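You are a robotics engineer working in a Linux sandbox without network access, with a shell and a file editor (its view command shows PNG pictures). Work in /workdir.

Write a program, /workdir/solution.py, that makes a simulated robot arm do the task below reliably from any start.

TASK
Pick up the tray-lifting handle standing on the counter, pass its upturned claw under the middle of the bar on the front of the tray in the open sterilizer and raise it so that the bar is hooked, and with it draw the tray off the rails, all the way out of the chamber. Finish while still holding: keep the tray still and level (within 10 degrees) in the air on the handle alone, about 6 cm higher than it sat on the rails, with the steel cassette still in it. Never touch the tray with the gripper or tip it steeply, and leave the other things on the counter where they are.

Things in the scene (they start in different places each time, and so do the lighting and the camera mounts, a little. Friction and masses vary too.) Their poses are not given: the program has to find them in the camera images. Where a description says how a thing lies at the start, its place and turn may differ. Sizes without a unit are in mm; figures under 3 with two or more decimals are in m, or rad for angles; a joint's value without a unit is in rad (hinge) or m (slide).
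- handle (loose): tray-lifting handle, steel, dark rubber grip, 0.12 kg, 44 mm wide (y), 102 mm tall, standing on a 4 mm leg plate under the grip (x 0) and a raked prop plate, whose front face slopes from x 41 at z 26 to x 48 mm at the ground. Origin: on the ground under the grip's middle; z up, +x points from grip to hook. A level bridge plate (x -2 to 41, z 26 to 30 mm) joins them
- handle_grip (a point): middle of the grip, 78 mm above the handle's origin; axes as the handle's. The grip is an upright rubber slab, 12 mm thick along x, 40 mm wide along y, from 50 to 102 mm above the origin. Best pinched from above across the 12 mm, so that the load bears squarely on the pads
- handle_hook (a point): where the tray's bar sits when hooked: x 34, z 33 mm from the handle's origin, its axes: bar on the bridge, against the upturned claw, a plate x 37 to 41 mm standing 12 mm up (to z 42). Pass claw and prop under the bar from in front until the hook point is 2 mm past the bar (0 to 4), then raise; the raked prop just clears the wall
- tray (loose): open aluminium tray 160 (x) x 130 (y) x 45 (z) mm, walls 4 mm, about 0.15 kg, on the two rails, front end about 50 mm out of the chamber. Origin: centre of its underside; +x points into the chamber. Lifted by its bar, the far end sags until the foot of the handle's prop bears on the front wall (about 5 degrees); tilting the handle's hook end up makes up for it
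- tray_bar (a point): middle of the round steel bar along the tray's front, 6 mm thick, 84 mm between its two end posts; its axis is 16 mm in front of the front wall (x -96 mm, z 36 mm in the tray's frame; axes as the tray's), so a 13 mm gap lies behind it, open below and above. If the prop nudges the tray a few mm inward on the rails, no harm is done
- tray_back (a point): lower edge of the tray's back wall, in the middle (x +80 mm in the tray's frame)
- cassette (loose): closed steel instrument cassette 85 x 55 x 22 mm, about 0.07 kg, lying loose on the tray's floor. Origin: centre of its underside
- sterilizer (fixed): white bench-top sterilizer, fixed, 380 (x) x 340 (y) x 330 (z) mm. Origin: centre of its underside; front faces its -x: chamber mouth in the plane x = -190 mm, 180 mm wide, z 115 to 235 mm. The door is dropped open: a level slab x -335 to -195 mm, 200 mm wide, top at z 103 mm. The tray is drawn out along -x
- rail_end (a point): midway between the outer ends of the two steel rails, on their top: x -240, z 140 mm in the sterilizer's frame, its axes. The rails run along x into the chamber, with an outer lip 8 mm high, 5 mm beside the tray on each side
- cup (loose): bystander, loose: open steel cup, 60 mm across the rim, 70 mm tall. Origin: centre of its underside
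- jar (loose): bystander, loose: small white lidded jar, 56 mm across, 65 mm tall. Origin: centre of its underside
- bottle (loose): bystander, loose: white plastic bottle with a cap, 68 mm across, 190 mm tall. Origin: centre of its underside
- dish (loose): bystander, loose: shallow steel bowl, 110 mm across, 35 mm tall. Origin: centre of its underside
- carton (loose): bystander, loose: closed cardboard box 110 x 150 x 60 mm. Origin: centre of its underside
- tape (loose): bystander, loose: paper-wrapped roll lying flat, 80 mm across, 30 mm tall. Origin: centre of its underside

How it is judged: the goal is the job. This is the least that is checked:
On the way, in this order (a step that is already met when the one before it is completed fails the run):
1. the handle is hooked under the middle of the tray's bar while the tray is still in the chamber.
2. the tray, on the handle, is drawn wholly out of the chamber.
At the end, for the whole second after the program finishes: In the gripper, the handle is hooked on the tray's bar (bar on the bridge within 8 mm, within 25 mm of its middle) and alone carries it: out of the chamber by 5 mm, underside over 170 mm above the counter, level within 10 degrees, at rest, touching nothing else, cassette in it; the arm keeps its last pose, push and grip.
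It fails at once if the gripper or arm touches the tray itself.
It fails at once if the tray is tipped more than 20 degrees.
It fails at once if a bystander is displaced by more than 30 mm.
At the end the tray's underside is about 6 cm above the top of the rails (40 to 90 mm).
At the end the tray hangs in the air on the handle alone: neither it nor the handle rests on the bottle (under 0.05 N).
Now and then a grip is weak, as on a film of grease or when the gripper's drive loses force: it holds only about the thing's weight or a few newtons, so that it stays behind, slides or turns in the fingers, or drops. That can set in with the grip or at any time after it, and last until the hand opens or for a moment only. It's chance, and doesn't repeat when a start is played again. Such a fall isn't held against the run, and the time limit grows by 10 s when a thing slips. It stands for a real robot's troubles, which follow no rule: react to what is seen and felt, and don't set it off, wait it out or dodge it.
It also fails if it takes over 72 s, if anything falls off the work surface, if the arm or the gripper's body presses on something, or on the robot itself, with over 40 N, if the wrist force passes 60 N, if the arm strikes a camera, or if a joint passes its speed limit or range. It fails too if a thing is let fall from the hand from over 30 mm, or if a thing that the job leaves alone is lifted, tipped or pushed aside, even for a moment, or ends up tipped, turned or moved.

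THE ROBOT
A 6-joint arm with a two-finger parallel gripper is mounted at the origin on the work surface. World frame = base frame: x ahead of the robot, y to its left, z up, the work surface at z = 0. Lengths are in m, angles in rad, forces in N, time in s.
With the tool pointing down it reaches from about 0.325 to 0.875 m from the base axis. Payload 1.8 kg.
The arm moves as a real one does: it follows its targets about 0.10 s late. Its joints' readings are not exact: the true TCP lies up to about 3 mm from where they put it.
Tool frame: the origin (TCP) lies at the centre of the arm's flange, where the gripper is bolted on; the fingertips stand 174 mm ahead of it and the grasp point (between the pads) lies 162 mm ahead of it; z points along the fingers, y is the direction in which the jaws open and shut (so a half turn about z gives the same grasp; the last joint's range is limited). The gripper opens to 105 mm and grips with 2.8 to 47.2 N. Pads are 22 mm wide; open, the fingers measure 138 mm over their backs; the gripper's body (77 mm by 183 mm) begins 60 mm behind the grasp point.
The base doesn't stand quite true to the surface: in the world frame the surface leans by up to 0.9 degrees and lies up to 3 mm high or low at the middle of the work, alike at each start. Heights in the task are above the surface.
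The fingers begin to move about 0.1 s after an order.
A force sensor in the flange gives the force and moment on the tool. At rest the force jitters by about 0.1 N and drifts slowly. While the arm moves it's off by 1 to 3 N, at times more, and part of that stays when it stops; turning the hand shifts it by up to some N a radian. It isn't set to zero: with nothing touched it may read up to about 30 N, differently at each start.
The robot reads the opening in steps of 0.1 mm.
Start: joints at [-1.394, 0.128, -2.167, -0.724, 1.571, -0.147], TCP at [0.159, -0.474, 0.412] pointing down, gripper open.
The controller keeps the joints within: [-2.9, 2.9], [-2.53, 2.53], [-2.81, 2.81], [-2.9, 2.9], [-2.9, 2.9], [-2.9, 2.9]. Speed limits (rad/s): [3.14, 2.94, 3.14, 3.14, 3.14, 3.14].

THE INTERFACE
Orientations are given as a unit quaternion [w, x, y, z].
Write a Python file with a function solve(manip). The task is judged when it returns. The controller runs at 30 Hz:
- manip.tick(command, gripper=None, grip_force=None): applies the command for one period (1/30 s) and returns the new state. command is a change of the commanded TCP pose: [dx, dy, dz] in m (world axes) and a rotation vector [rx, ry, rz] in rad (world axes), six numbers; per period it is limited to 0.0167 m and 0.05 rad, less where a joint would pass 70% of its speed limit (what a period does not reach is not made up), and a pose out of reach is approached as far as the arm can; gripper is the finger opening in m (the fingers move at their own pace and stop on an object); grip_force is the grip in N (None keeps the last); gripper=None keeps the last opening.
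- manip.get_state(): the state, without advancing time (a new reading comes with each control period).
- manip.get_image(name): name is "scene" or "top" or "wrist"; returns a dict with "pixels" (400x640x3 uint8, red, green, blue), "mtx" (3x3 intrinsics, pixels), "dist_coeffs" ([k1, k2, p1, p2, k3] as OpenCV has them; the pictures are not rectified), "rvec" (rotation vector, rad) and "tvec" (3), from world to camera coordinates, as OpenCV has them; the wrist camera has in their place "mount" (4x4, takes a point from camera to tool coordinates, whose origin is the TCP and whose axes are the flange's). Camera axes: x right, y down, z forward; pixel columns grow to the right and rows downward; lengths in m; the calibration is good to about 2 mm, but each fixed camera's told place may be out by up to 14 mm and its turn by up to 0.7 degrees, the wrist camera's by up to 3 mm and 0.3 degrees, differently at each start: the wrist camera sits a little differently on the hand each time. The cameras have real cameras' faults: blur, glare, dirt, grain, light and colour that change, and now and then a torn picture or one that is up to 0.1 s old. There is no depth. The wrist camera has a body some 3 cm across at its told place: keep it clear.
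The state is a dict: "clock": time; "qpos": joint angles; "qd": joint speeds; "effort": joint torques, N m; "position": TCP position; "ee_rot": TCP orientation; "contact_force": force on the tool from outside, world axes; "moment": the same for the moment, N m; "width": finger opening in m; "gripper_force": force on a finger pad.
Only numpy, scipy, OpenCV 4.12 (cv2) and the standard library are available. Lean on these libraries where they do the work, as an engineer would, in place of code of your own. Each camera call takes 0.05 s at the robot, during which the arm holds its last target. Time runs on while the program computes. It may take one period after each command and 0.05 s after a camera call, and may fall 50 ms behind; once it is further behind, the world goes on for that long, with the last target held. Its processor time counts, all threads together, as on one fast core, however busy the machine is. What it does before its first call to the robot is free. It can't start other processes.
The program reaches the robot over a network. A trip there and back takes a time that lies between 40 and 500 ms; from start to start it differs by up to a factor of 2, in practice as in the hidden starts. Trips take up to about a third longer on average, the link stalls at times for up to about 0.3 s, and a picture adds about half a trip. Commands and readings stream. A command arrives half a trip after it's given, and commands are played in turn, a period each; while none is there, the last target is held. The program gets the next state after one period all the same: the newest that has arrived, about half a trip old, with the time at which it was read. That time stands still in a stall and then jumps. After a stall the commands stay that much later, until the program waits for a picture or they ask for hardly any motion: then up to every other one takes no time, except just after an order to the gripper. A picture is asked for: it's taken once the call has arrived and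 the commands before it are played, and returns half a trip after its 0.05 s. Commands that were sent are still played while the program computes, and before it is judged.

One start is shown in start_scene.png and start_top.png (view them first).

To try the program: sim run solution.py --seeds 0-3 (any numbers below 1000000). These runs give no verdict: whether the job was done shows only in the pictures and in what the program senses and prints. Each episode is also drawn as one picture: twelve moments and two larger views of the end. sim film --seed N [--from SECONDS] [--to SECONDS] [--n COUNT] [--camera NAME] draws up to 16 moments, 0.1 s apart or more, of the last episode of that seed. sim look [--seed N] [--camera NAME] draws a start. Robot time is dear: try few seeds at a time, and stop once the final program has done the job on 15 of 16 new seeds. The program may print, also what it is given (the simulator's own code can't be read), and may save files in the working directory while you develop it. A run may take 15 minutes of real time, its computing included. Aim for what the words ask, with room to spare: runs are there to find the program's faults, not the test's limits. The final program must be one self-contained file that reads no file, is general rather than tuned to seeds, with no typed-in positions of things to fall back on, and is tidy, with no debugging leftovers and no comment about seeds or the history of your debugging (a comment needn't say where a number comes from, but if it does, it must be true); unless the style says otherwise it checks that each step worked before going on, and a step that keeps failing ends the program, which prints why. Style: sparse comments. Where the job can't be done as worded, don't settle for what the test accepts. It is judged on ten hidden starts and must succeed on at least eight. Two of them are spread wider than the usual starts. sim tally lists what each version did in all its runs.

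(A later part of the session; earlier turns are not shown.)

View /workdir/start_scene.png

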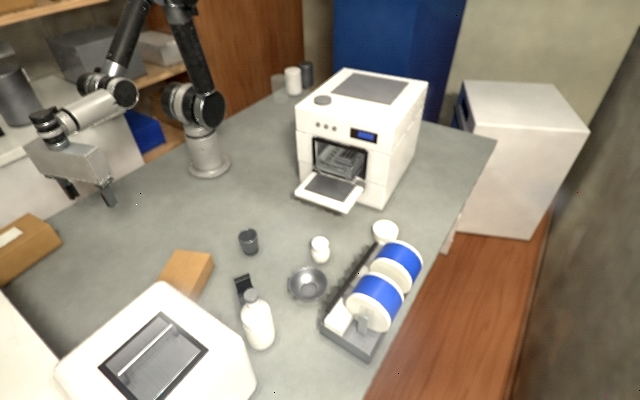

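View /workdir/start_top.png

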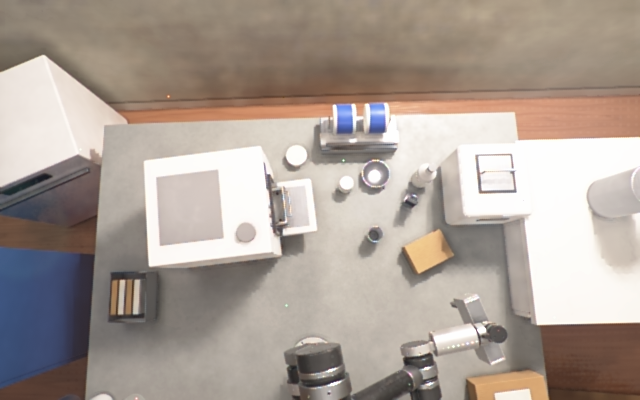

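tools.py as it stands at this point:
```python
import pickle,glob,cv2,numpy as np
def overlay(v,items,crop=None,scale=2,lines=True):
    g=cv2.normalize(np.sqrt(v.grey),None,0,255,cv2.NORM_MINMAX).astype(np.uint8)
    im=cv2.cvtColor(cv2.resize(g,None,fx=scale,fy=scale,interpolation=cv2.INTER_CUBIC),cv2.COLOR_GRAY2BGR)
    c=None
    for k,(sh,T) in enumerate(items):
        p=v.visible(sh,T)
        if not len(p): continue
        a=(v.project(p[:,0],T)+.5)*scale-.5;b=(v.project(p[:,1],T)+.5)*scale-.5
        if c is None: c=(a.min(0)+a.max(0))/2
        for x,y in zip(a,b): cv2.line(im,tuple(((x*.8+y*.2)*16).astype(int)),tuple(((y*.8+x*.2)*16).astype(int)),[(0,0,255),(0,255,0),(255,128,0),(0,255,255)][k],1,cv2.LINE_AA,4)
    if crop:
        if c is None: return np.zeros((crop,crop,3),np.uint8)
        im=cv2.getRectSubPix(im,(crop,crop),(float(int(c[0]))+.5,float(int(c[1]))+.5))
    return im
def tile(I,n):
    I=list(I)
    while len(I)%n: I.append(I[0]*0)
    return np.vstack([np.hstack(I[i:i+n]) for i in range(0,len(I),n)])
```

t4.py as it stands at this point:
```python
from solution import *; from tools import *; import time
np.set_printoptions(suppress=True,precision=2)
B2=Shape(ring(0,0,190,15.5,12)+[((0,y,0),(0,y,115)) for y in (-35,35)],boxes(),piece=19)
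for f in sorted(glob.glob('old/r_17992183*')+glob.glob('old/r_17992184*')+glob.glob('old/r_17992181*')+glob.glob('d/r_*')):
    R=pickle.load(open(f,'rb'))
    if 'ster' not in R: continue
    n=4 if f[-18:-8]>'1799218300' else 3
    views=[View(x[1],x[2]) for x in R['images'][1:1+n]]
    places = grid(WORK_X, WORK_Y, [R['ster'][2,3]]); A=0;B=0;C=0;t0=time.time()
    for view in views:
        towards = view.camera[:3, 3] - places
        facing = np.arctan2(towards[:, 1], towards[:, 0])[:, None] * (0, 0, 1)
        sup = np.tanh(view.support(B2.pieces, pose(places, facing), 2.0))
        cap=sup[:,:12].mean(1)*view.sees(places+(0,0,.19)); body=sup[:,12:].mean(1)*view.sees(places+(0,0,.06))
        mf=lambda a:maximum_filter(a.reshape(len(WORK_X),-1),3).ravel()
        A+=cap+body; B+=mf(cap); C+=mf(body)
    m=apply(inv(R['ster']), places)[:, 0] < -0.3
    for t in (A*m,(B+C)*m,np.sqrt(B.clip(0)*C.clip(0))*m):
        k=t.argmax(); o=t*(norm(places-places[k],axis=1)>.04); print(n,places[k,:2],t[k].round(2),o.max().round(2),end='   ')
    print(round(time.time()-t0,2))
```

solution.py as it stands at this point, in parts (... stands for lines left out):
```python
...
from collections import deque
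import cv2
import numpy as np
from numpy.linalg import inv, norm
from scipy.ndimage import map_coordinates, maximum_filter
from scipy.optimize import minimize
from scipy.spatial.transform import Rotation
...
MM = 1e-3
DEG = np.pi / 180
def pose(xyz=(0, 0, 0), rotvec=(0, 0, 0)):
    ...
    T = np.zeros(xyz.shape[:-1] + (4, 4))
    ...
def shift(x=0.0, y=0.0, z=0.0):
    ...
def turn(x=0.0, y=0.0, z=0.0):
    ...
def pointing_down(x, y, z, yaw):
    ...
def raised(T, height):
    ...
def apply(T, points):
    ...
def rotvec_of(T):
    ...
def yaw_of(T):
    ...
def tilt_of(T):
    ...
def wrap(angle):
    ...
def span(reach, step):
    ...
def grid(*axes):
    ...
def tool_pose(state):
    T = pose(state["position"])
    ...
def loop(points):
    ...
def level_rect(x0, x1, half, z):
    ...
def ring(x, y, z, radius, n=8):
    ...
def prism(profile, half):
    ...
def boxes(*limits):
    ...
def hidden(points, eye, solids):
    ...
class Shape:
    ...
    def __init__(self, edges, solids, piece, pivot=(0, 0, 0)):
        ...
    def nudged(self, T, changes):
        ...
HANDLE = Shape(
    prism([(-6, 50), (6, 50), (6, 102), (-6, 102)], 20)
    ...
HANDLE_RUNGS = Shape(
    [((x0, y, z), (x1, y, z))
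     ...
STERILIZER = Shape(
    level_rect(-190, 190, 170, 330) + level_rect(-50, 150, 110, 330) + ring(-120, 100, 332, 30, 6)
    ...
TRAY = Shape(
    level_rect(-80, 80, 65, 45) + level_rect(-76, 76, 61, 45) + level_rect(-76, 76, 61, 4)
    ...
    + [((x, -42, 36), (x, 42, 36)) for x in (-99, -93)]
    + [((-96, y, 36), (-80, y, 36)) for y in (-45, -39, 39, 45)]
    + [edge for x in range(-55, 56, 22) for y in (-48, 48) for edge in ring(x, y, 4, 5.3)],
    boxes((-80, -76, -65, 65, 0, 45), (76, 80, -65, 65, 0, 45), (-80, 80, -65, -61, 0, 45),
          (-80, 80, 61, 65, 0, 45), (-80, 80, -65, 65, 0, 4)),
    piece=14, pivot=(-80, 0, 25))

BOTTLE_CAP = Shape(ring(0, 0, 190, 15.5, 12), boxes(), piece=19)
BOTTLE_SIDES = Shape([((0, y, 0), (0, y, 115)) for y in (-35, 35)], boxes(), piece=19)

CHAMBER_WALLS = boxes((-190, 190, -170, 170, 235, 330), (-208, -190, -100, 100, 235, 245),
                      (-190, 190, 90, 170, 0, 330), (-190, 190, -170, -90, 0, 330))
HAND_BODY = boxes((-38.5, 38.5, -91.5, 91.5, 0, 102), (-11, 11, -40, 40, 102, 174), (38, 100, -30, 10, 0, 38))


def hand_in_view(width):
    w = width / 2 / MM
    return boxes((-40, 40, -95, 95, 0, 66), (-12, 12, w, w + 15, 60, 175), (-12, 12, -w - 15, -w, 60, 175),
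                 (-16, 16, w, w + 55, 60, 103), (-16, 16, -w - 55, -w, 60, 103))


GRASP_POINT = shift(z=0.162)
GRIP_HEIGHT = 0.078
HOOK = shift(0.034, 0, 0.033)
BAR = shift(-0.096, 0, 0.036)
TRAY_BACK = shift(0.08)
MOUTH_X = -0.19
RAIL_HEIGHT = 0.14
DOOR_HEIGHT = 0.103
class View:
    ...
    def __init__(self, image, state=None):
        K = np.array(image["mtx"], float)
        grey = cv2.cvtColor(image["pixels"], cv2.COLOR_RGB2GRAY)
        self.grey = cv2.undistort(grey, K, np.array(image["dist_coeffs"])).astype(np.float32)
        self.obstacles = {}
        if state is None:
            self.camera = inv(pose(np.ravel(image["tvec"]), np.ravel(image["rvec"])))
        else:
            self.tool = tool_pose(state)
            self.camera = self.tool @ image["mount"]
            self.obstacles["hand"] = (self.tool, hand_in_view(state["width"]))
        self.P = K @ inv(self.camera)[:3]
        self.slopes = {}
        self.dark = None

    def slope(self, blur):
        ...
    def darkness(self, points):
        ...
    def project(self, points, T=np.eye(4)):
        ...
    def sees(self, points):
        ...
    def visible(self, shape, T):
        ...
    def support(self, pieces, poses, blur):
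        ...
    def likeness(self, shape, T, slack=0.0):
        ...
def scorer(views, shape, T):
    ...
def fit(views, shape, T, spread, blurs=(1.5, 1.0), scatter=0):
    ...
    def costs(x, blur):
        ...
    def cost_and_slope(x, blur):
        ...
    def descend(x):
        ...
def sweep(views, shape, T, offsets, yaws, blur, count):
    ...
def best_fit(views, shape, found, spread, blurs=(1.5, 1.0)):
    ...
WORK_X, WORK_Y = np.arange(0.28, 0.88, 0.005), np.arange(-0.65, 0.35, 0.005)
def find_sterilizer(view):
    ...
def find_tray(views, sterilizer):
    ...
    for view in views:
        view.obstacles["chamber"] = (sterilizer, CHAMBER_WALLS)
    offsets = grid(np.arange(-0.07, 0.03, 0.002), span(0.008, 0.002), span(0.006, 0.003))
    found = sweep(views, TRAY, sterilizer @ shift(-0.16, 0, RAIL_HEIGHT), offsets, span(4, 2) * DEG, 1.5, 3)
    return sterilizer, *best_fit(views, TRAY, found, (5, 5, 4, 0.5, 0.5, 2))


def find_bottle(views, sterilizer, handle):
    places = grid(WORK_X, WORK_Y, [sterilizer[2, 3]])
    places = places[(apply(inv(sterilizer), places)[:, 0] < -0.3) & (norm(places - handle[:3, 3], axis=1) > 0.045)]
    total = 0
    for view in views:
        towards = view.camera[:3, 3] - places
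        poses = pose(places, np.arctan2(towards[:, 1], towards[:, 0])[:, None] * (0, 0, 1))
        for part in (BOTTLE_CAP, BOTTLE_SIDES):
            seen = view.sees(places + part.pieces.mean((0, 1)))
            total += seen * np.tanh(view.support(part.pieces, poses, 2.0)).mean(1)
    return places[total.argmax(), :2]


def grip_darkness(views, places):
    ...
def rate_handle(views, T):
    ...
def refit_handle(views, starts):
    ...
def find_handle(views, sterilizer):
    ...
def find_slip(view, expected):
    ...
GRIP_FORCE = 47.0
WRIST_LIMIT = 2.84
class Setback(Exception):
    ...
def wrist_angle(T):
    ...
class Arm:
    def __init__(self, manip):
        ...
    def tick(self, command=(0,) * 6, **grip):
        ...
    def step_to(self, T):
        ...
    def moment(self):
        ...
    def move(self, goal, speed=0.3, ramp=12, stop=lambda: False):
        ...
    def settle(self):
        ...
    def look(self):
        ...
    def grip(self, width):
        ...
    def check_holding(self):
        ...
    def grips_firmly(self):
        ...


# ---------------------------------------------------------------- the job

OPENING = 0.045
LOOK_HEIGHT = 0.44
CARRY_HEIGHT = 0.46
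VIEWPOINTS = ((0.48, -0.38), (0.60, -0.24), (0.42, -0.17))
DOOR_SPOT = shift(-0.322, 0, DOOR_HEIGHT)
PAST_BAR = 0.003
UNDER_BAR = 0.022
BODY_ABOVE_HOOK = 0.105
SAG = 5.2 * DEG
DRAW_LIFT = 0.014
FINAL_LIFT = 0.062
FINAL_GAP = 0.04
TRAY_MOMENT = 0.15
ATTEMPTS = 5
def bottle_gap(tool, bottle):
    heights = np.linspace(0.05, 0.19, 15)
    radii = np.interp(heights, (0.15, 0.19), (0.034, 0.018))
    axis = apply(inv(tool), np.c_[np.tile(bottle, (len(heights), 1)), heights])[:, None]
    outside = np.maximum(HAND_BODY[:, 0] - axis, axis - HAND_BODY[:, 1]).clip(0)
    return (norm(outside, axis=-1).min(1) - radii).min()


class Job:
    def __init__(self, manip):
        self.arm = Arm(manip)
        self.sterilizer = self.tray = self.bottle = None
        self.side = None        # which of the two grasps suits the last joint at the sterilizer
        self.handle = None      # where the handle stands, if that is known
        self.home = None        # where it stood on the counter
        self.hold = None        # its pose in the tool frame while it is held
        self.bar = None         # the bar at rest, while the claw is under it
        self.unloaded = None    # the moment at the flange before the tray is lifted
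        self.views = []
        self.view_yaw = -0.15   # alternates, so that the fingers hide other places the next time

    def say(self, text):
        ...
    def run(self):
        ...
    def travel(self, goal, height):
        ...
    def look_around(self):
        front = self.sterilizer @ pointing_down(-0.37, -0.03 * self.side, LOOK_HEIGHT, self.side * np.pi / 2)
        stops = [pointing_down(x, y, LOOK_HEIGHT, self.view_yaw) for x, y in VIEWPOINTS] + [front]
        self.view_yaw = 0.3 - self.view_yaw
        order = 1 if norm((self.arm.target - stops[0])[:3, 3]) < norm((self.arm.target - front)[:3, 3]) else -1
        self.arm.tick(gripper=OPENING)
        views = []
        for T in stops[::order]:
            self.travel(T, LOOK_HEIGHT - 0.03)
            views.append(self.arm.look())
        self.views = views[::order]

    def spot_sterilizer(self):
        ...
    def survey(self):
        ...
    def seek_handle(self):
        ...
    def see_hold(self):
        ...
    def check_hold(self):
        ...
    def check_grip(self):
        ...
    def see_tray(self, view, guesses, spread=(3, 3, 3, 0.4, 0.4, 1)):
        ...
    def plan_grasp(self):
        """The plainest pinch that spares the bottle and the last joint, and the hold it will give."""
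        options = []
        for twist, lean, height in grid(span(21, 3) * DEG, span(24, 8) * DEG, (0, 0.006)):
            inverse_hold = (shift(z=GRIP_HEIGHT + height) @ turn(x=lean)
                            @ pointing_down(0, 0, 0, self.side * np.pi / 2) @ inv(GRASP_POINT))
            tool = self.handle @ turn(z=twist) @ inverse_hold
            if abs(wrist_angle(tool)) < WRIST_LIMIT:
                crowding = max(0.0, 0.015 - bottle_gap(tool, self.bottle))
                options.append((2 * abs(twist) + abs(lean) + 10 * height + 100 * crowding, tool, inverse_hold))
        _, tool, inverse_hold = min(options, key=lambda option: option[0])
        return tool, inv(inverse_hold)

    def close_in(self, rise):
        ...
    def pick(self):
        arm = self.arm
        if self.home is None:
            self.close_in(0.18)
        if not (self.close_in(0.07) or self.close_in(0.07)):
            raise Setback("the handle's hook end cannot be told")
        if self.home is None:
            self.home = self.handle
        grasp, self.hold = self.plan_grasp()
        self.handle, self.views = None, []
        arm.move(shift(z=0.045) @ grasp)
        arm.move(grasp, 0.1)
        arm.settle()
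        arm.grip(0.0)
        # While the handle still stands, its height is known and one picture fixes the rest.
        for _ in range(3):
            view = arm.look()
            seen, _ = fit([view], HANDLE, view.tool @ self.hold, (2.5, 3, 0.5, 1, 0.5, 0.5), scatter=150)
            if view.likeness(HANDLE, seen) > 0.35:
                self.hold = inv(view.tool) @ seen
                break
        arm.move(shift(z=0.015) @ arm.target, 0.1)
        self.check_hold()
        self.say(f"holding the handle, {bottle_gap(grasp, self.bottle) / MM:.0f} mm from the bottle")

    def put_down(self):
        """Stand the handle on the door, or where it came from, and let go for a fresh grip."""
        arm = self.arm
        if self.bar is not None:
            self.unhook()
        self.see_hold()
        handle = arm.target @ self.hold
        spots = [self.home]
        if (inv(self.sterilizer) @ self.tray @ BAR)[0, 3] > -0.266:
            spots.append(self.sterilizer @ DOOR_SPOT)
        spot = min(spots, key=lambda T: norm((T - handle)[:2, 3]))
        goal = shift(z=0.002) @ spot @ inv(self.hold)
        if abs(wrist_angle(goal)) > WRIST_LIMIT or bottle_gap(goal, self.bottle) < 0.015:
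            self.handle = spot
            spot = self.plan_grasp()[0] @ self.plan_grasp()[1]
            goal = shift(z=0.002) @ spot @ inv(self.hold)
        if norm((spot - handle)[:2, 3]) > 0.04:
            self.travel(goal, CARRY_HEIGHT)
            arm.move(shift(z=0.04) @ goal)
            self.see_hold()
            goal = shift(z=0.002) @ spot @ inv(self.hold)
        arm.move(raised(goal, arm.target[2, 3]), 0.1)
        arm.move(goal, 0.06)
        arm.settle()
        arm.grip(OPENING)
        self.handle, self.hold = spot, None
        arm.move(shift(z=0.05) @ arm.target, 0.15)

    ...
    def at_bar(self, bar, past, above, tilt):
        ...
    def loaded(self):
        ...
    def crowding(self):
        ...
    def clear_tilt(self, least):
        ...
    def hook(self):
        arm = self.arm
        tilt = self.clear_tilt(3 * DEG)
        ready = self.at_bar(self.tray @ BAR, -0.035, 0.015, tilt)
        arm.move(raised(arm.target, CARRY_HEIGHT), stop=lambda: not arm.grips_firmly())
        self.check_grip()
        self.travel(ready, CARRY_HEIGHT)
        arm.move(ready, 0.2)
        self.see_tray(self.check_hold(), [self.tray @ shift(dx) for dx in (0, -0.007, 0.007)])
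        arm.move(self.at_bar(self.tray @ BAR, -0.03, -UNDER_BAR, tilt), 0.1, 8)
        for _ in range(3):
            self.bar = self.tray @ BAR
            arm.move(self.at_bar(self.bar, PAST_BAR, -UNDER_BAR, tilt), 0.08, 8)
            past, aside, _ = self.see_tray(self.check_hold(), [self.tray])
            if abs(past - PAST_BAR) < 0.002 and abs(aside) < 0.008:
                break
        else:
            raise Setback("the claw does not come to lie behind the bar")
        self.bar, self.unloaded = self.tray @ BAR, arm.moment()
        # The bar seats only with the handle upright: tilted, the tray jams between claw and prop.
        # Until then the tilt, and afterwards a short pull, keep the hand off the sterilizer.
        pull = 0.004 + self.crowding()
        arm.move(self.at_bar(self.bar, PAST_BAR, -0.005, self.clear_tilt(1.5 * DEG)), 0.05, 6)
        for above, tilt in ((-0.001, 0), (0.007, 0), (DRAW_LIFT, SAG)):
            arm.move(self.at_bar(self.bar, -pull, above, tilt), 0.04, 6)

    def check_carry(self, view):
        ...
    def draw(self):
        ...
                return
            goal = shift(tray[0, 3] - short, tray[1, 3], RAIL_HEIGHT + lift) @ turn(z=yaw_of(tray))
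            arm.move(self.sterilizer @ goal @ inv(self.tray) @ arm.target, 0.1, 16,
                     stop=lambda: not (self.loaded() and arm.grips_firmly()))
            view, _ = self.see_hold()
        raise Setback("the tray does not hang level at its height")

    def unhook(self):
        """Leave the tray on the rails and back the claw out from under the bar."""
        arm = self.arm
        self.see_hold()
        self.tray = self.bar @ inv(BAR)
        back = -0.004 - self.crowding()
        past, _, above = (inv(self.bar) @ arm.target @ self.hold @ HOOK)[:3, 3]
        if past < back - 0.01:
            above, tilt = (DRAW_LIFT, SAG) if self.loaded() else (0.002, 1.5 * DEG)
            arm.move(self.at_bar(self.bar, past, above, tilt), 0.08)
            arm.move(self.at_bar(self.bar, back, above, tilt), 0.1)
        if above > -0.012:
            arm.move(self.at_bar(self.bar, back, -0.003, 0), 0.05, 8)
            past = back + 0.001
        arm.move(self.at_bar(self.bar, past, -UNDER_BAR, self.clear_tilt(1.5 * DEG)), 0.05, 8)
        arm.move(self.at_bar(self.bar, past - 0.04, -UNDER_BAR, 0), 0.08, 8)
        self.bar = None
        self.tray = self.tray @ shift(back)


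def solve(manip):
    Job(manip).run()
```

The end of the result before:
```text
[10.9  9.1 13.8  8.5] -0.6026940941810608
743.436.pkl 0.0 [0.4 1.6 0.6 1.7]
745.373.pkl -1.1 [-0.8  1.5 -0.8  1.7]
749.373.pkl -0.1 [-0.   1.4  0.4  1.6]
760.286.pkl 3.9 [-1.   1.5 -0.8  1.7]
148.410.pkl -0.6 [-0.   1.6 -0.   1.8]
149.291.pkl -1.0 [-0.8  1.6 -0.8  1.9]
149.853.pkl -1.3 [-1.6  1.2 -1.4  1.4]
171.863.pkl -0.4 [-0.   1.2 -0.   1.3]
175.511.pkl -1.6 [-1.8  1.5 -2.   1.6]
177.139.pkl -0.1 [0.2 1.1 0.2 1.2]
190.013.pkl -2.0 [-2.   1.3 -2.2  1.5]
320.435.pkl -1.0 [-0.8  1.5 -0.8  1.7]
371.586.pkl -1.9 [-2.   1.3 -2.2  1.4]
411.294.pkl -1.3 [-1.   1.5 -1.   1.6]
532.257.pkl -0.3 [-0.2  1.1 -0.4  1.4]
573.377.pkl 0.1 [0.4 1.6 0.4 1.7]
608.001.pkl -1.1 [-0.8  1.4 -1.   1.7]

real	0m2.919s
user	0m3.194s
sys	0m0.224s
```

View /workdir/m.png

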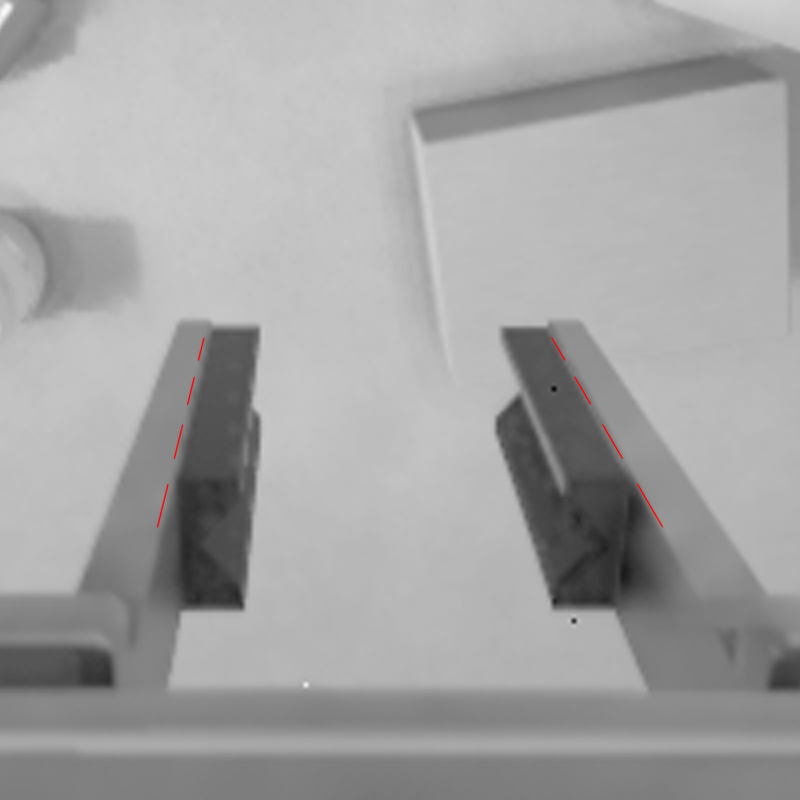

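```bash
cd /workdir; python3 - <<'E'
s=open('solution.py').read()
def rep(a,b,n=1):
    global s
    assert s.count(a)==n,(a,s.count(a))
    s=s.replace(a,b)
rep('''GRASP_POINT = shift''','''def pad_edges(width):
    """Where the dark pads meet the fingers, in tool axes; measured in pictures."""
    w = width / 2 / MM
    return Shape([((10.9, side * (w + 9.1), 172), (13.8, side * (w + 8.5), 112)) for side in (-1, 1)], boxes(), 15)


GRASP_POINT = shift''')
rep('''            self.camera = self.tool @ image["mount"]
''','''            self.width = state["width"]
            self.camera = self.tool @ image["mount"]
''')
rep('hand_in_view(state["width"])','hand_in_view(self.width)')
rep('''def find_bottle(''','''def find_jaws(views):
    """The grasp point as the wrist camera sees it, in tool axes."""
    shifts = pose(grid([0], span(0.006, 0.0002), [0]))
    scores = sum(view.support(pad_edges(view.width).pieces, view.tool @ shifts, 1.0).mean(1) for view in views)
    return shifts[scores.argmax()] @ GRASP_POINT


def find_bottle(''')
rep('''        for part in (BOTTLE_CAP, BOTTLE_SIDES):
            seen = view.sees(places + part.pieces.mean((0, 1)))
            total += seen * np.tanh(view.support(part.pieces, poses, 2.0)).mean(1)
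''','''        cap, left, right = (np.tanh(view.support(part.pieces, poses, 2.0)).mean(1) for part in BOTTLE_PARTS)
        total += cap * view.sees(places + (0, 0, 0.19))
        total += (2 * np.minimum(left, right) + np.maximum(left, right)) / 3 * view.sees(places + (0, 0, 0.06))
''')
rep('''BOTTLE_CAP = Shape(ring(0, 0, 190, 15.5, 12), boxes(), piece=19)
BOTTLE_SIDES = Shape([((0, y, 0), (0, y, 115)) for y in (-35, 35)], boxes(), piece=19)''',
'''BOTTLE_PARTS = [Shape(edges, boxes(), piece=19) for edges in (
    ring(0, 0, 190, 15.5, 12), [((0, 35, 0), (0, 35, 115))], [((0, -35, 0), (0, -35, 115))])]''')
rep("((0.48, -0.38), (0.60, -0.24), (0.42, -0.17))","((0.56, -0.37), (0.62, -0.22), (0.42, -0.2))")
rep("(0.15, 0.19), (0.034, 0.018)","(0.135, 0.17), (0.034, 0.018)")
rep("self.sterilizer = self.tray = self.bottle = None","self.sterilizer = self.tray = self.bottle = self.jaws = None")
rep('''        self.views = views[::order]
''','''        self.views = views[::order]
        self.jaws = find_jaws(views)
''')
a=s.index("        for twist, lean, height in");b=s.index("        _, tool, inverse_hold = min(")
s=s[:a]+'''        # Leaning so that the camera comes over the handle (lean > 0) makes a slip hard to see.
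        for twist, lean, height in grid(span(21, 3) * DEG, np.arange(-24, 13, 6) * DEG, (0, 0.005, 0.01)):
            inverse_hold = (shift(z=GRIP_HEIGHT + height) @ turn(x=self.side * lean)
                            @ pointing_down(0, 0, 0, self.side * np.pi / 2) @ inv(self.jaws))
            tool = self.handle @ turn(z=twist) @ inverse_hold
            if abs(wrist_angle(tool)) < WRIST_LIMIT:
                crowding = max(0.0, BOTTLE_MARGIN - bottle_gap(tool, self.bottle))
                cost = 2 * abs(twist) + max(-lean, 3 * lean) + 10 * height + 100 * crowding
                options.append((cost, tool, inverse_hold))
'''+s[b:]
rep("bottle_gap(goal, self.bottle) < 0.015","bottle_gap(goal, self.bottle) < BOTTLE_MARGIN")
rep("PAST_BAR = 0.003\n","BOTTLE_MARGIN = 0.012\nPAST_BAR = 0.003\n")
rep("(2.5, 3, 0.5, 1, 0.5, 0.5), scatter=150","(0.4, 3, 0.5, 1, 0.3, 0.3), scatter=60")
rep('''            spot = self.plan_grasp()[0] @ self.plan_grasp()[1]
''','''            spot = np.matmul(*self.plan_grasp())
''')
a=s.index("    def unhook");b=s.index("def solve")
s=s[:a]+'''    def unhook(self):
        """Leave the tray on the rails and back the claw out from under the bar."""
        arm = self.arm
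        self.see_hold()
        self.tray = self.bar @ inv(BAR)
        back = -0.004 - self.crowding()
        past, _, above = (inv(self.bar) @ arm.target @ self.hold @ HOOK)[:3, 3]
        if above > -0.012:
            if past < back - 0.01:
                above, tilt = (DRAW_LIFT, SAG) if self.loaded() else (0.002, 1.5 * DEG)
                arm.move(self.at_bar(self.bar, past, above, tilt), 0.08)
                arm.move(self.at_bar(self.bar, back, above, tilt), 0.1)
            arm.move(self.at_bar(self.bar, back, -0.003, 0), 0.05, 8)
            past = back + 0.001
        above = min(above, -UNDER_BAR)
        arm.move(self.at_bar(self.bar, past, above, self.clear_tilt(1.5 * DEG)), 0.05, 8)
        arm.move(self.at_bar(self.bar, past - 0.04, above, 0), 0.08, 8)
        guesses = [self.tray @ shift(past + dx) for dx in np.arange(-0.04, 0.02, 0.01)]
        past, _, _ = self.see_tray(self.see_hold()[0], guesses)
        if past > -0.02:
            self.bar = self.bar @ shift((inv(self.bar) @ self.tray @ BAR)[0, 3])
            raise Setback("the claw is still caught on the bar")
        self.bar = None


'''+s[b:]
open('solution.py','w').write(s)
E
cat > t4.py <<'E'
from solution import *; from tools import *; import time
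np.set_printoptions(suppress=True,precision=3)
for f in sorted(glob.glob('old/r_1799218[1-6]*')+glob.glob('d/r_*')):
    R=pickle.load(open(f,'rb'))
    if 'ster' not in R: continue
    n=4 if f[-18:-8]>'1799218300' else 3
    views=[View(x[1],x[2]) for x in R['images'][1:1+n]]
    H=[T for j,k,T in R['fits'] if k=='HANDLE'][0]
    print(find_bottle(views,R['ster'],H),find_jaws(views)[1,3].round(4),end=' | ')
j=Job.__new__(Job); j.side=-1; j.jaws=GRASP_POINT; j.bottle=np.array([.64,-.43]); j.handle=pose((.541,-.357,0),(0,0,-12*DEG))
t=time.time(); g,h=j.plan_grasp(); print(time.time()-t,g,bottle_gap(g,j.bottle))
E
python3 t4.py
```

```text
[ 0.635 -0.41 ] 0.0004 | [ 0.66  -0.445] -0.0008 | [ 0.69  -0.395] -0.0 | [ 0.64 -0.43] -0.001 | [ 0.675 -0.415] -0.0 | [ 0.65  -0.435] -0.0008 | [ 0.675 -0.42 ] -0.0016 | [ 0.67  -0.405] -0.0 | [ 0.645 -0.43 ] -0.002 | [ 0.685 -0.445] 0.0002 | [ 0.615 -0.455] -0.002 | [ 0.645 -0.415] -0.0 | [ 0.645 -0.44 ] -0.0028 | [ 0.655 -0.4  ] -0.0008 | [ 0.615 -0.455] -0.002 | [ 0.695 -0.41 ] -0.001 | [ 0.63  -0.455] -0.0002 | [ 0.635 -0.41 ] 0.0004 | [ 0.63  -0.415] -0.001 | 0.04591560363769531 [[ 0.105 -0.995 -0.     0.541]
 [-0.995 -0.105 -0.    -0.357]
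 [ 0.     0.    -1.     0.245]
 [ 0.     0.     0.     1.   ]] 0.012310492385039187
```

```bash
cd /workdir; python3 - <<'E'
s=open('solution.py').read()
def rep(a,b,n=1):
    global s
    assert s.count(a)==n,(a,s.count(a))
    s=s.replace(a,b)
rep('''        if self.home is None:
            self.close_in(0.18)''','''        if self.views:
            self.close_in(0.18)''')
rep('''        arm.move(raised(arm.target, CARRY_HEIGHT), stop''','''        past, aside, _ = (inv(self.tray @ BAR) @ arm.target @ self.hold @ HOOK)[:3, 3]
        if past > -0.025 and abs(aside) < 0.1:
            arm.move(pose(-(past + 0.03) * self.tray[:3, 0]) @ arm.target, 0.08)
        arm.move(raised(arm.target, CARRY_HEIGHT), stop''')
open('solution.py','w').write(s)
E
mk(){ cat solution.py wrap.py faults.py > $1.py; echo "def _trigger(J): return $2" >> $1.py; echo "_effect=$3" >> $1.py; }
mv d/r_* old/; cat solution.py wrap.py > dev.py
mk f3 "J.bar is not None and _past(J)[0]<-0.05 and _past(J)[2]>0" "dict(grip_force=2.8)"
mk f6 "J.bar is not None and _past(J)[0]>0.002" "dict(gripper=0.03)"
(sim run dev.py --seeds 43,49,46; sim run f3.py --seeds 15; sim run f6.py --seeds 16) > log3.txt;  grep -v 'hand None' log3.txt | cut -c1-170
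```

```text
seed 43: ran (31.73 s, 4.12 s of it while the program computed)
  peaks (forces smoothed over 0.04 s; joint_speed as a share of its limit): {'wrist_N': 4.08, 'joint_speed': 0.28}
  printed:
      8.4 s  tray at [0.609 0.23  0.13 ] (score 0.95)
      8.4 s  handle at [ 0.541 -0.357 -0.001], yaw -11 (rating 0.65), bottle at [ 0.64  -0.425]
            close <[ 0.5 -2.8 -2. ] [ 0.   0.  -1.2]> 0.62 q6 0.69 0.69
            close <[-0.3  0.4  0. ] [0.  0.  1.1]> 0.66 q6 0.71 0.71
     18.2 s  holding the handle, 12 mm from the bottle
            tray <[-1.9  2.1  2.3] [0.2 0.  0.5]> hook <[-33.6  -1.7  12. ] [-0.2 -3.  -0.5]> 1.17 M 0.31
            tray <[-0.8  0.   2. ] [ 0.1  0.1 -0.2]> hook <[  4.6  -0.1 -23.8] [-0.2 -3.1  0.3]> 1.14 M 0.31
            tray <[-2.1 -0.4  6.7] [-0.8  0.3 -0.2]> hook <[ 1.9 -0.3 -7.2] [ 0.9 -5.5  0.2]> 1.07 M 0.68
     26.5 s  tray carried: back -105 mm out, 27 mm up, tilt 0.8 deg, hook point [ 1.9 -0.3 -7.2] mm from the bar's middle
            tray <[-1.9 -0.5  6.1] [-1.   0.1 -0.3]> hook <[ 1.8 -0.5 -6.3] [ 1.  -5.3  0.3]> 1.22 M 0.72
     28.8 s  tray carried: back 39 mm out, 12 mm up, tilt 0.2 deg, hook point [ 1.8 -0.5 -6.3] mm from the bar's middle
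            tray <[-0.4  0.2  4. ] [-0.   0.4  0.1]> hook <[ 0.2 -0.  -4.7] [ 0.  -5.6 -0.1]> 1.27 M 0.7
     30.3 s  tray carried: back 38 mm out, 60 mm up, tilt 1.0 deg, hook point [ 0.2 -0.  -4.7] mm from the bar's middle
     30.3 s  done
    d/r_1799218913.347.pkl
seed 49: ran (33.63 s, 3.82 s of it while the program computed)
  peaks (forces smoothed over 0.04 s; joint_speed as a share of its limit): {'wrist_N': 4.04, 'joint_speed': 0.52}
  printed:
      9.0 s  tray at [0.538 0.278 0.136] (score 1.08)
      9.0 s  handle at [ 0.61  -0.358 -0.001], yaw -135 (rating 0.65), bottle at [ 0.69  -0.395]
            close <[-1.1 -2.8  1.9] [ 0.   0.  -2.9]> 0.55 q6 -2.83 -2.83
            close <[ 0.3 -2.2  0.9] [0.  0.  1.5]> 0.64 q6 -2.83 -2.83
     19.6 s  holding the handle, 12 mm from the bottle
            tray <[ 1.1  1.3 -2. ] [0.1 0.  0. ]> hook <[-36.4  -2.   17.6] [-0.1 -3.   0. ]> 1.08 M -0.02
            tray <[-0.7  0.5  1.2] [0.  0.  0.1]> hook <[  4.1  -0.2 -24.3] [-0. -3. -0.]> 1.02 M 0.03
            tray <[-1.1 -1.4  2.1] [-0.2  0.4 -0. ]> hook <[ 0.9  1.3 -2.8] [ 0.2 -5.6 -0. ]> 1.0 M 0.36
     28.3 s  tray carried: back -106 mm out, 16 mm up, tilt 0.9 deg, hook point [ 0.9  1.3 -2.8] mm from the bar's middle
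            tray <[-0.5 -0.6  1. ] [ 0.4 -0.1 -0.1]> hook <[ 0.6  0.6 -0.8] [-0.3 -5.1  0.1]> 1.23 M 0.36
     30.7 s  tray carried: back 39 mm out, 12 mm up, tilt 0.9 deg, hook point [ 0.6  0.6 -0.8] mm from the bar's middle
            tray <[-0.6 -0.6  1. ] [ 0.4 -0.1 -0. ]> hook <[ 0.7  0.8 -0.8] [-0.4 -5.1  0. ]> 1.26 M 0.38
     32.2 s  tray carried: back 41 mm out, 62 mm up, tilt 0.0 deg, hook point [ 0.7  0.8 -0.8] mm from the bar's middle
     32.2 s  done
    d/r_1799218914.740.pkl
seed 46: ran (33.95 s, 4.28 s of it while the program computed)
  peaks (forces smoothed over 0.04 s; joint_speed as a share of its limit): {'wrist_N': 3.95, 'joint_speed': 0.42}
  printed:
      8.4 s  tray at [0.552 0.112 0.134] (score 0.98)
      8.4 s  handle at [ 0.598 -0.341 -0.002], yaw 126 (rating 0.68), bottle at [ 0.63  -0.415]
            close <[ 4.1 -0.9 -0.2] [0.  0.  0.1]> 0.76 q6 -1.5 -1.5
            close <[-0.1 -0.5  1.5] [0. 0. 0.]> 0.78 q6 -1.49 -1.49
     20.1 s  holding the handle, 9 mm from the bottle
            tray <[-1.6  1.7 -0.5] [-0.   0.1 -0.2]> hook <[-33.8  -2.1  14.7] [ 0.1 -4.7  0.1]> 0.79 M 0.1
            tray <[ 0.7  1.4 -0.6] [-0.   0.   0.1]> hook <[  2.5  -1.2 -21.8] [ 0.  -4.6 -0.1]> 0.69 M 0.1
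            tray <[-0.1 -1.1 -0.3] [-0.  -0.5 -0.5]> hook <[0.4 0.3 1.1] [ 0.  -4.7  0.5]> 0.81 M 0.41
     28.5 s  tray carried: back -108 mm out, 13 mm up, tilt 0.0 deg, hook point [0.4 0.3 1.1] mm from the bar's middle
            tray <[-0.1 -0.9 -0.4] [-0.1 -0.2 -0.2]> hook <[0.3 0.5 0.7] [ 0.1 -5.   0.2]> 0.87 M 0.42
     30.9 s  tray carried: back 40 mm out, 14 mm up, tilt 0.2 deg, hook point [0.3 0.5 0.7] mm from the bar's middle
            tray <[ 0.3 -0.7 -0.7] [-0.  -0.4 -0.4]> hook <[0.  0.1 1.5] [ 0.1 -4.8  0.4]> 0.85 M 0.43
     32.5 s  tray carried: back 40 mm out, 62 mm up, tilt 0.2 deg, hook point [0.  0.1 1.5] mm from the bar's middle
     32.5 s  done
    d/r_1799218916.066.pkl
seed 43 drawn, picture: /workdir/pics/film_35_43.png
seed 46 drawn, picture: /workdir/pics/film_35_46.png
seed 49 drawn, picture: /workdir/pics/film_35_49.png
3 run
seed 15: ran (66.61 s, 6.09 s of it while the program computed)
  peaks (forces smoothed over 0.04 s; joint_speed as a share of its limit): {'wrist_N': 4.64, 'joint_speed': 0.55}
  printed:
      8.6 s  tray at [0.505 0.187 0.139] (score 0.75)
      8.6 s  handle at [ 0.587 -0.132 -0.002], yaw -143 (rating 0.69), bottle at [ 0.655 -0.435]
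     14.1 s  setback: the handle is not where it seemed to be
     22.3 s  handle at [ 0.585 -0.132 -0.002], yaw -144 (rating 0.72), bottle at [ 0.65  -0.435]
            close <[ 5.5  0.7 -0. ] [0.  0.  0.4]> 0.71 q6 -2.54 -2.54
            close <[ 0.5 -0.8  0.7] [0.  0.  0.8]> 0.71 q6 -2.55 -2.55
     31.6 s  holding the handle, 211 mm from the bottle
            tray <[-0.7  0.3  0.4] [ 0.1 -0.1  0.3]> hook <[-33.9  -0.6  15.1] [-0.3 -3.  -0.2]> 0.85 M -0.16
            tray <[ 0.5  0.5 -0.9] [ 0.2  0.1 -0.1]> hook <[  3.1  -0.7 -22.3] [-0.2 -3.2  0.2]> 0.97 M -0.17
            tray <[-1.4 -1.3  2.7] [-0.1  0.2 -0.1]> hook <[ 1.2  1.1 -3.1] [ 0.1 -5.4  0.1]> 0.98 M 0.26
     40.5 s  tray carried: back -106 mm out, 16 mm up, tilt 0.5 deg, hook point [ 1.2  1.1 -3.1] mm from the bar's middle
    FAULT at 41.2667
     42.1 s  setback: the grip is weak
            tray <[41.  -0.5 -3.1] [ 0.3 -0.  -0.4]> hook <[-40.7  -0.2 -19.1] [-0.3  0.1  0.5]> 0.63 M -0.2
            close <[ 0.7 -2.1 -1.1] [0.  0.  1.2]> 0.64 q6 0.18 0.18
     53.6 s  holding the handle, 383 mm from the bottle
            tray <[-0.9  0.2  0.5] [ 0.1 -0.2  0.9]> hook <[-33.9   1.4  15.5] [-0.2 -2.8 -0.9]> 0.75 M -0.15
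            tray <[-1.8 -0.   2.5] [ 0. -0. -0.]> hook <[  5.2   0.4 -26. ] [ 0.1 -3.   0. ]> 0.91 M -0.16
            tray <[-0.3 -0.1  0.2] [-0.1  0.1  0. ]> hook <[  2.9   0.3 -22.6] [ 0.2 -3.1 -0.1]> 0.94 M -0.13
            tray <[-0.8 -0.9  1.1] [-0.4  0.1 -0.3]> hook <[ 0.8  0.2 -1.2] [ 0.4 -5.3  0.3]> 0.94 M 0.28
     61.3 s  tray carried: back -103 mm out, 15 mm up, tilt 0.2 deg, hook point [ 0.8  0.2 -1.2] mm from the bar's middle
            tray <[-0.2 -0.4 -0.6] [-0.4  0.1 -0.5]> hook <[ 0.2 -0.7  0.4] [ 0.5 -5.3  0.5]> 0.92 M 0.29
     63.6 s  tray carried: back 40 mm out, 12 mm up, tilt 0.0 deg, hook point [ 0.2 -0.7  0.4] mm from the bar's middle
            tray <[-1.  -0.7  0.8] [-0.4  0.2 -0.5]> hook <[ 0.9 -0.3 -1. ] [ 0.5 -5.4  0.5]> 1.01 M 0.27
     65.1 s  tray carried: back 40 mm out, 63 mm up, tilt 0.1 deg, hook point [ 0.9 -0.3 -1. ] mm from the bar's middle
     65.1 s  done
    d/r_1799218967.369.pkl
seed 15 drawn, picture: /workdir/pics/film_36_15.png
1 run
seed 16: ran (71.88 s, 9.52 s of it while the program computed)
  peaks (forces smoothed over 0.04 s; joint_speed as a share of its limit): {'wrist_N': 23.65, 'joint_speed': 0.45}
  printed:
      8.8 s  tray at [0.547 0.215 0.136] (score 0.90)
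      8.8 s  handle at [ 0.672 -0.042 -0.   ], yaw -25 (rating 0.60), bottle at [ 0.635 -0.415]
            close <[-1.9  1.7 -2.4] [0. 0. 1.]> 0.69 q6 1.84 1.84
            close <[ 0.1 -0.7  0.1] [0.  0.  1.1]> 0.73 q6 1.83 1.83
     18.9 s  holding the handle, 247 mm from the bottle
            tray <[ 0.6  1.1 -0.3] [ 0.1 -0.1 -0.3]> hook <[-36.   -2.3  15. ] [-0.2 -2.9  0.3]> 0.77 M 0.08
    FAULT at 24.6333
     25.2 s  setback: the handle is not in the hand
     32.4 s  tray at [0.547 0.215 0.136] (score 0.88)
     32.4 s  handle at [0.538 0.092 0.099], yaw 83 (rating 0.64), bottle at [ 0.635 -0.42 ]
            close <[ 2.5  6.1 -1.7] [ 0.   0.  -0.8]> 0.5 q6 0.16 0.16
            close <[-0.5  0.2 -0.8] [0.  0.  0.6]> 0.57 q6 0.18 0.18
     40.5 s  setback: the hand bumped into something
     40.6 s  setback: the hand bumped into something
     47.4 s  tray at [0.548 0.214 0.136] (score 0.78)
     47.4 s  handle at [0.537 0.092 0.099], yaw 81 (rating 0.58), bottle at [ 0.635 -0.42 ]
            close <[ 1.3  5.  -1.9] [ 0.   0.  -1.2]> 0.53 q6 0.18 0.18
            close <[-0.4  0.9 -1.5] [0.  0.  0.3]> 0.59 q6 0.21 0.21
     55.5 s  setback: the hand bumped into something
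     62.2 s  tray at [0.546 0.215 0.134] (score 0.68)
     62.2 s  handle at [0.536 0.093 0.096], yaw 79 (rating 0.62), bottle at [ 0.635 -0.415]
            close <[1.4 4.  0.2] [0.  0.  2.1]> 0.53 q6 0.23 0.23
            close <[-0.7 -0.3  0.2] [ 0.   0.  -0.1]> 0.54 q6 0.2 0.2
     70.5 s  setback: the hand bumped into something
     70.5 s  giving up after 5 attempts
    d/r_1799219022.114.pkl
seed 16 drawn, picture: /workdir/pics/film_37_16.png
1 run
```

```bash
cd /workdir; python3 - <<'E'
from solution import *; from tools import *
np.set_printoptions(precision=3,suppress=True)
R=pickle.load(open('d/r_1799218967.369.pkl','rb'))
V=[View(im,s) for n,im,s in R['images'][1:6]]
H,r=find_handle(V[:4],R['ster']); view=V[4]
offsets = grid(span(0.012, 0.003), span(0.012, 0.003), [0])
starts = [H] + [T for T, _ in sweep([view], HANDLE, H, offsets, span(20, 5) * DEG, 1.5, 1)]
seen,r=refit_handle(V[1:],starts); s2,_=fit([view], HANDLE, seen, (3, 3, 1, 0, 0, 3), (1.0,))
for T in (H,starts[1],seen,s2): print(T[:3,3],yaw_of(T)/DEG,view.likeness(HANDLE,T))
cv2.imwrite('m.png',np.hstack([overlay(view,[(HANDLE,T)],500,4) for T in (H,starts[1],s2)]))
E
```

View /workdir/m.png

```text
[ 0.587 -0.132 -0.002] -142.69836149296484 0.11813013725263342
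[ 0.582 -0.136 -0.002] -142.69836149296484 0.6579842829865131
[ 0.586 -0.132 -0.002] -142.4303359146826 0.10642140526788799
[ 0.587 -0.131 -0.002] -142.5888763458311 0.11842791127727663
```

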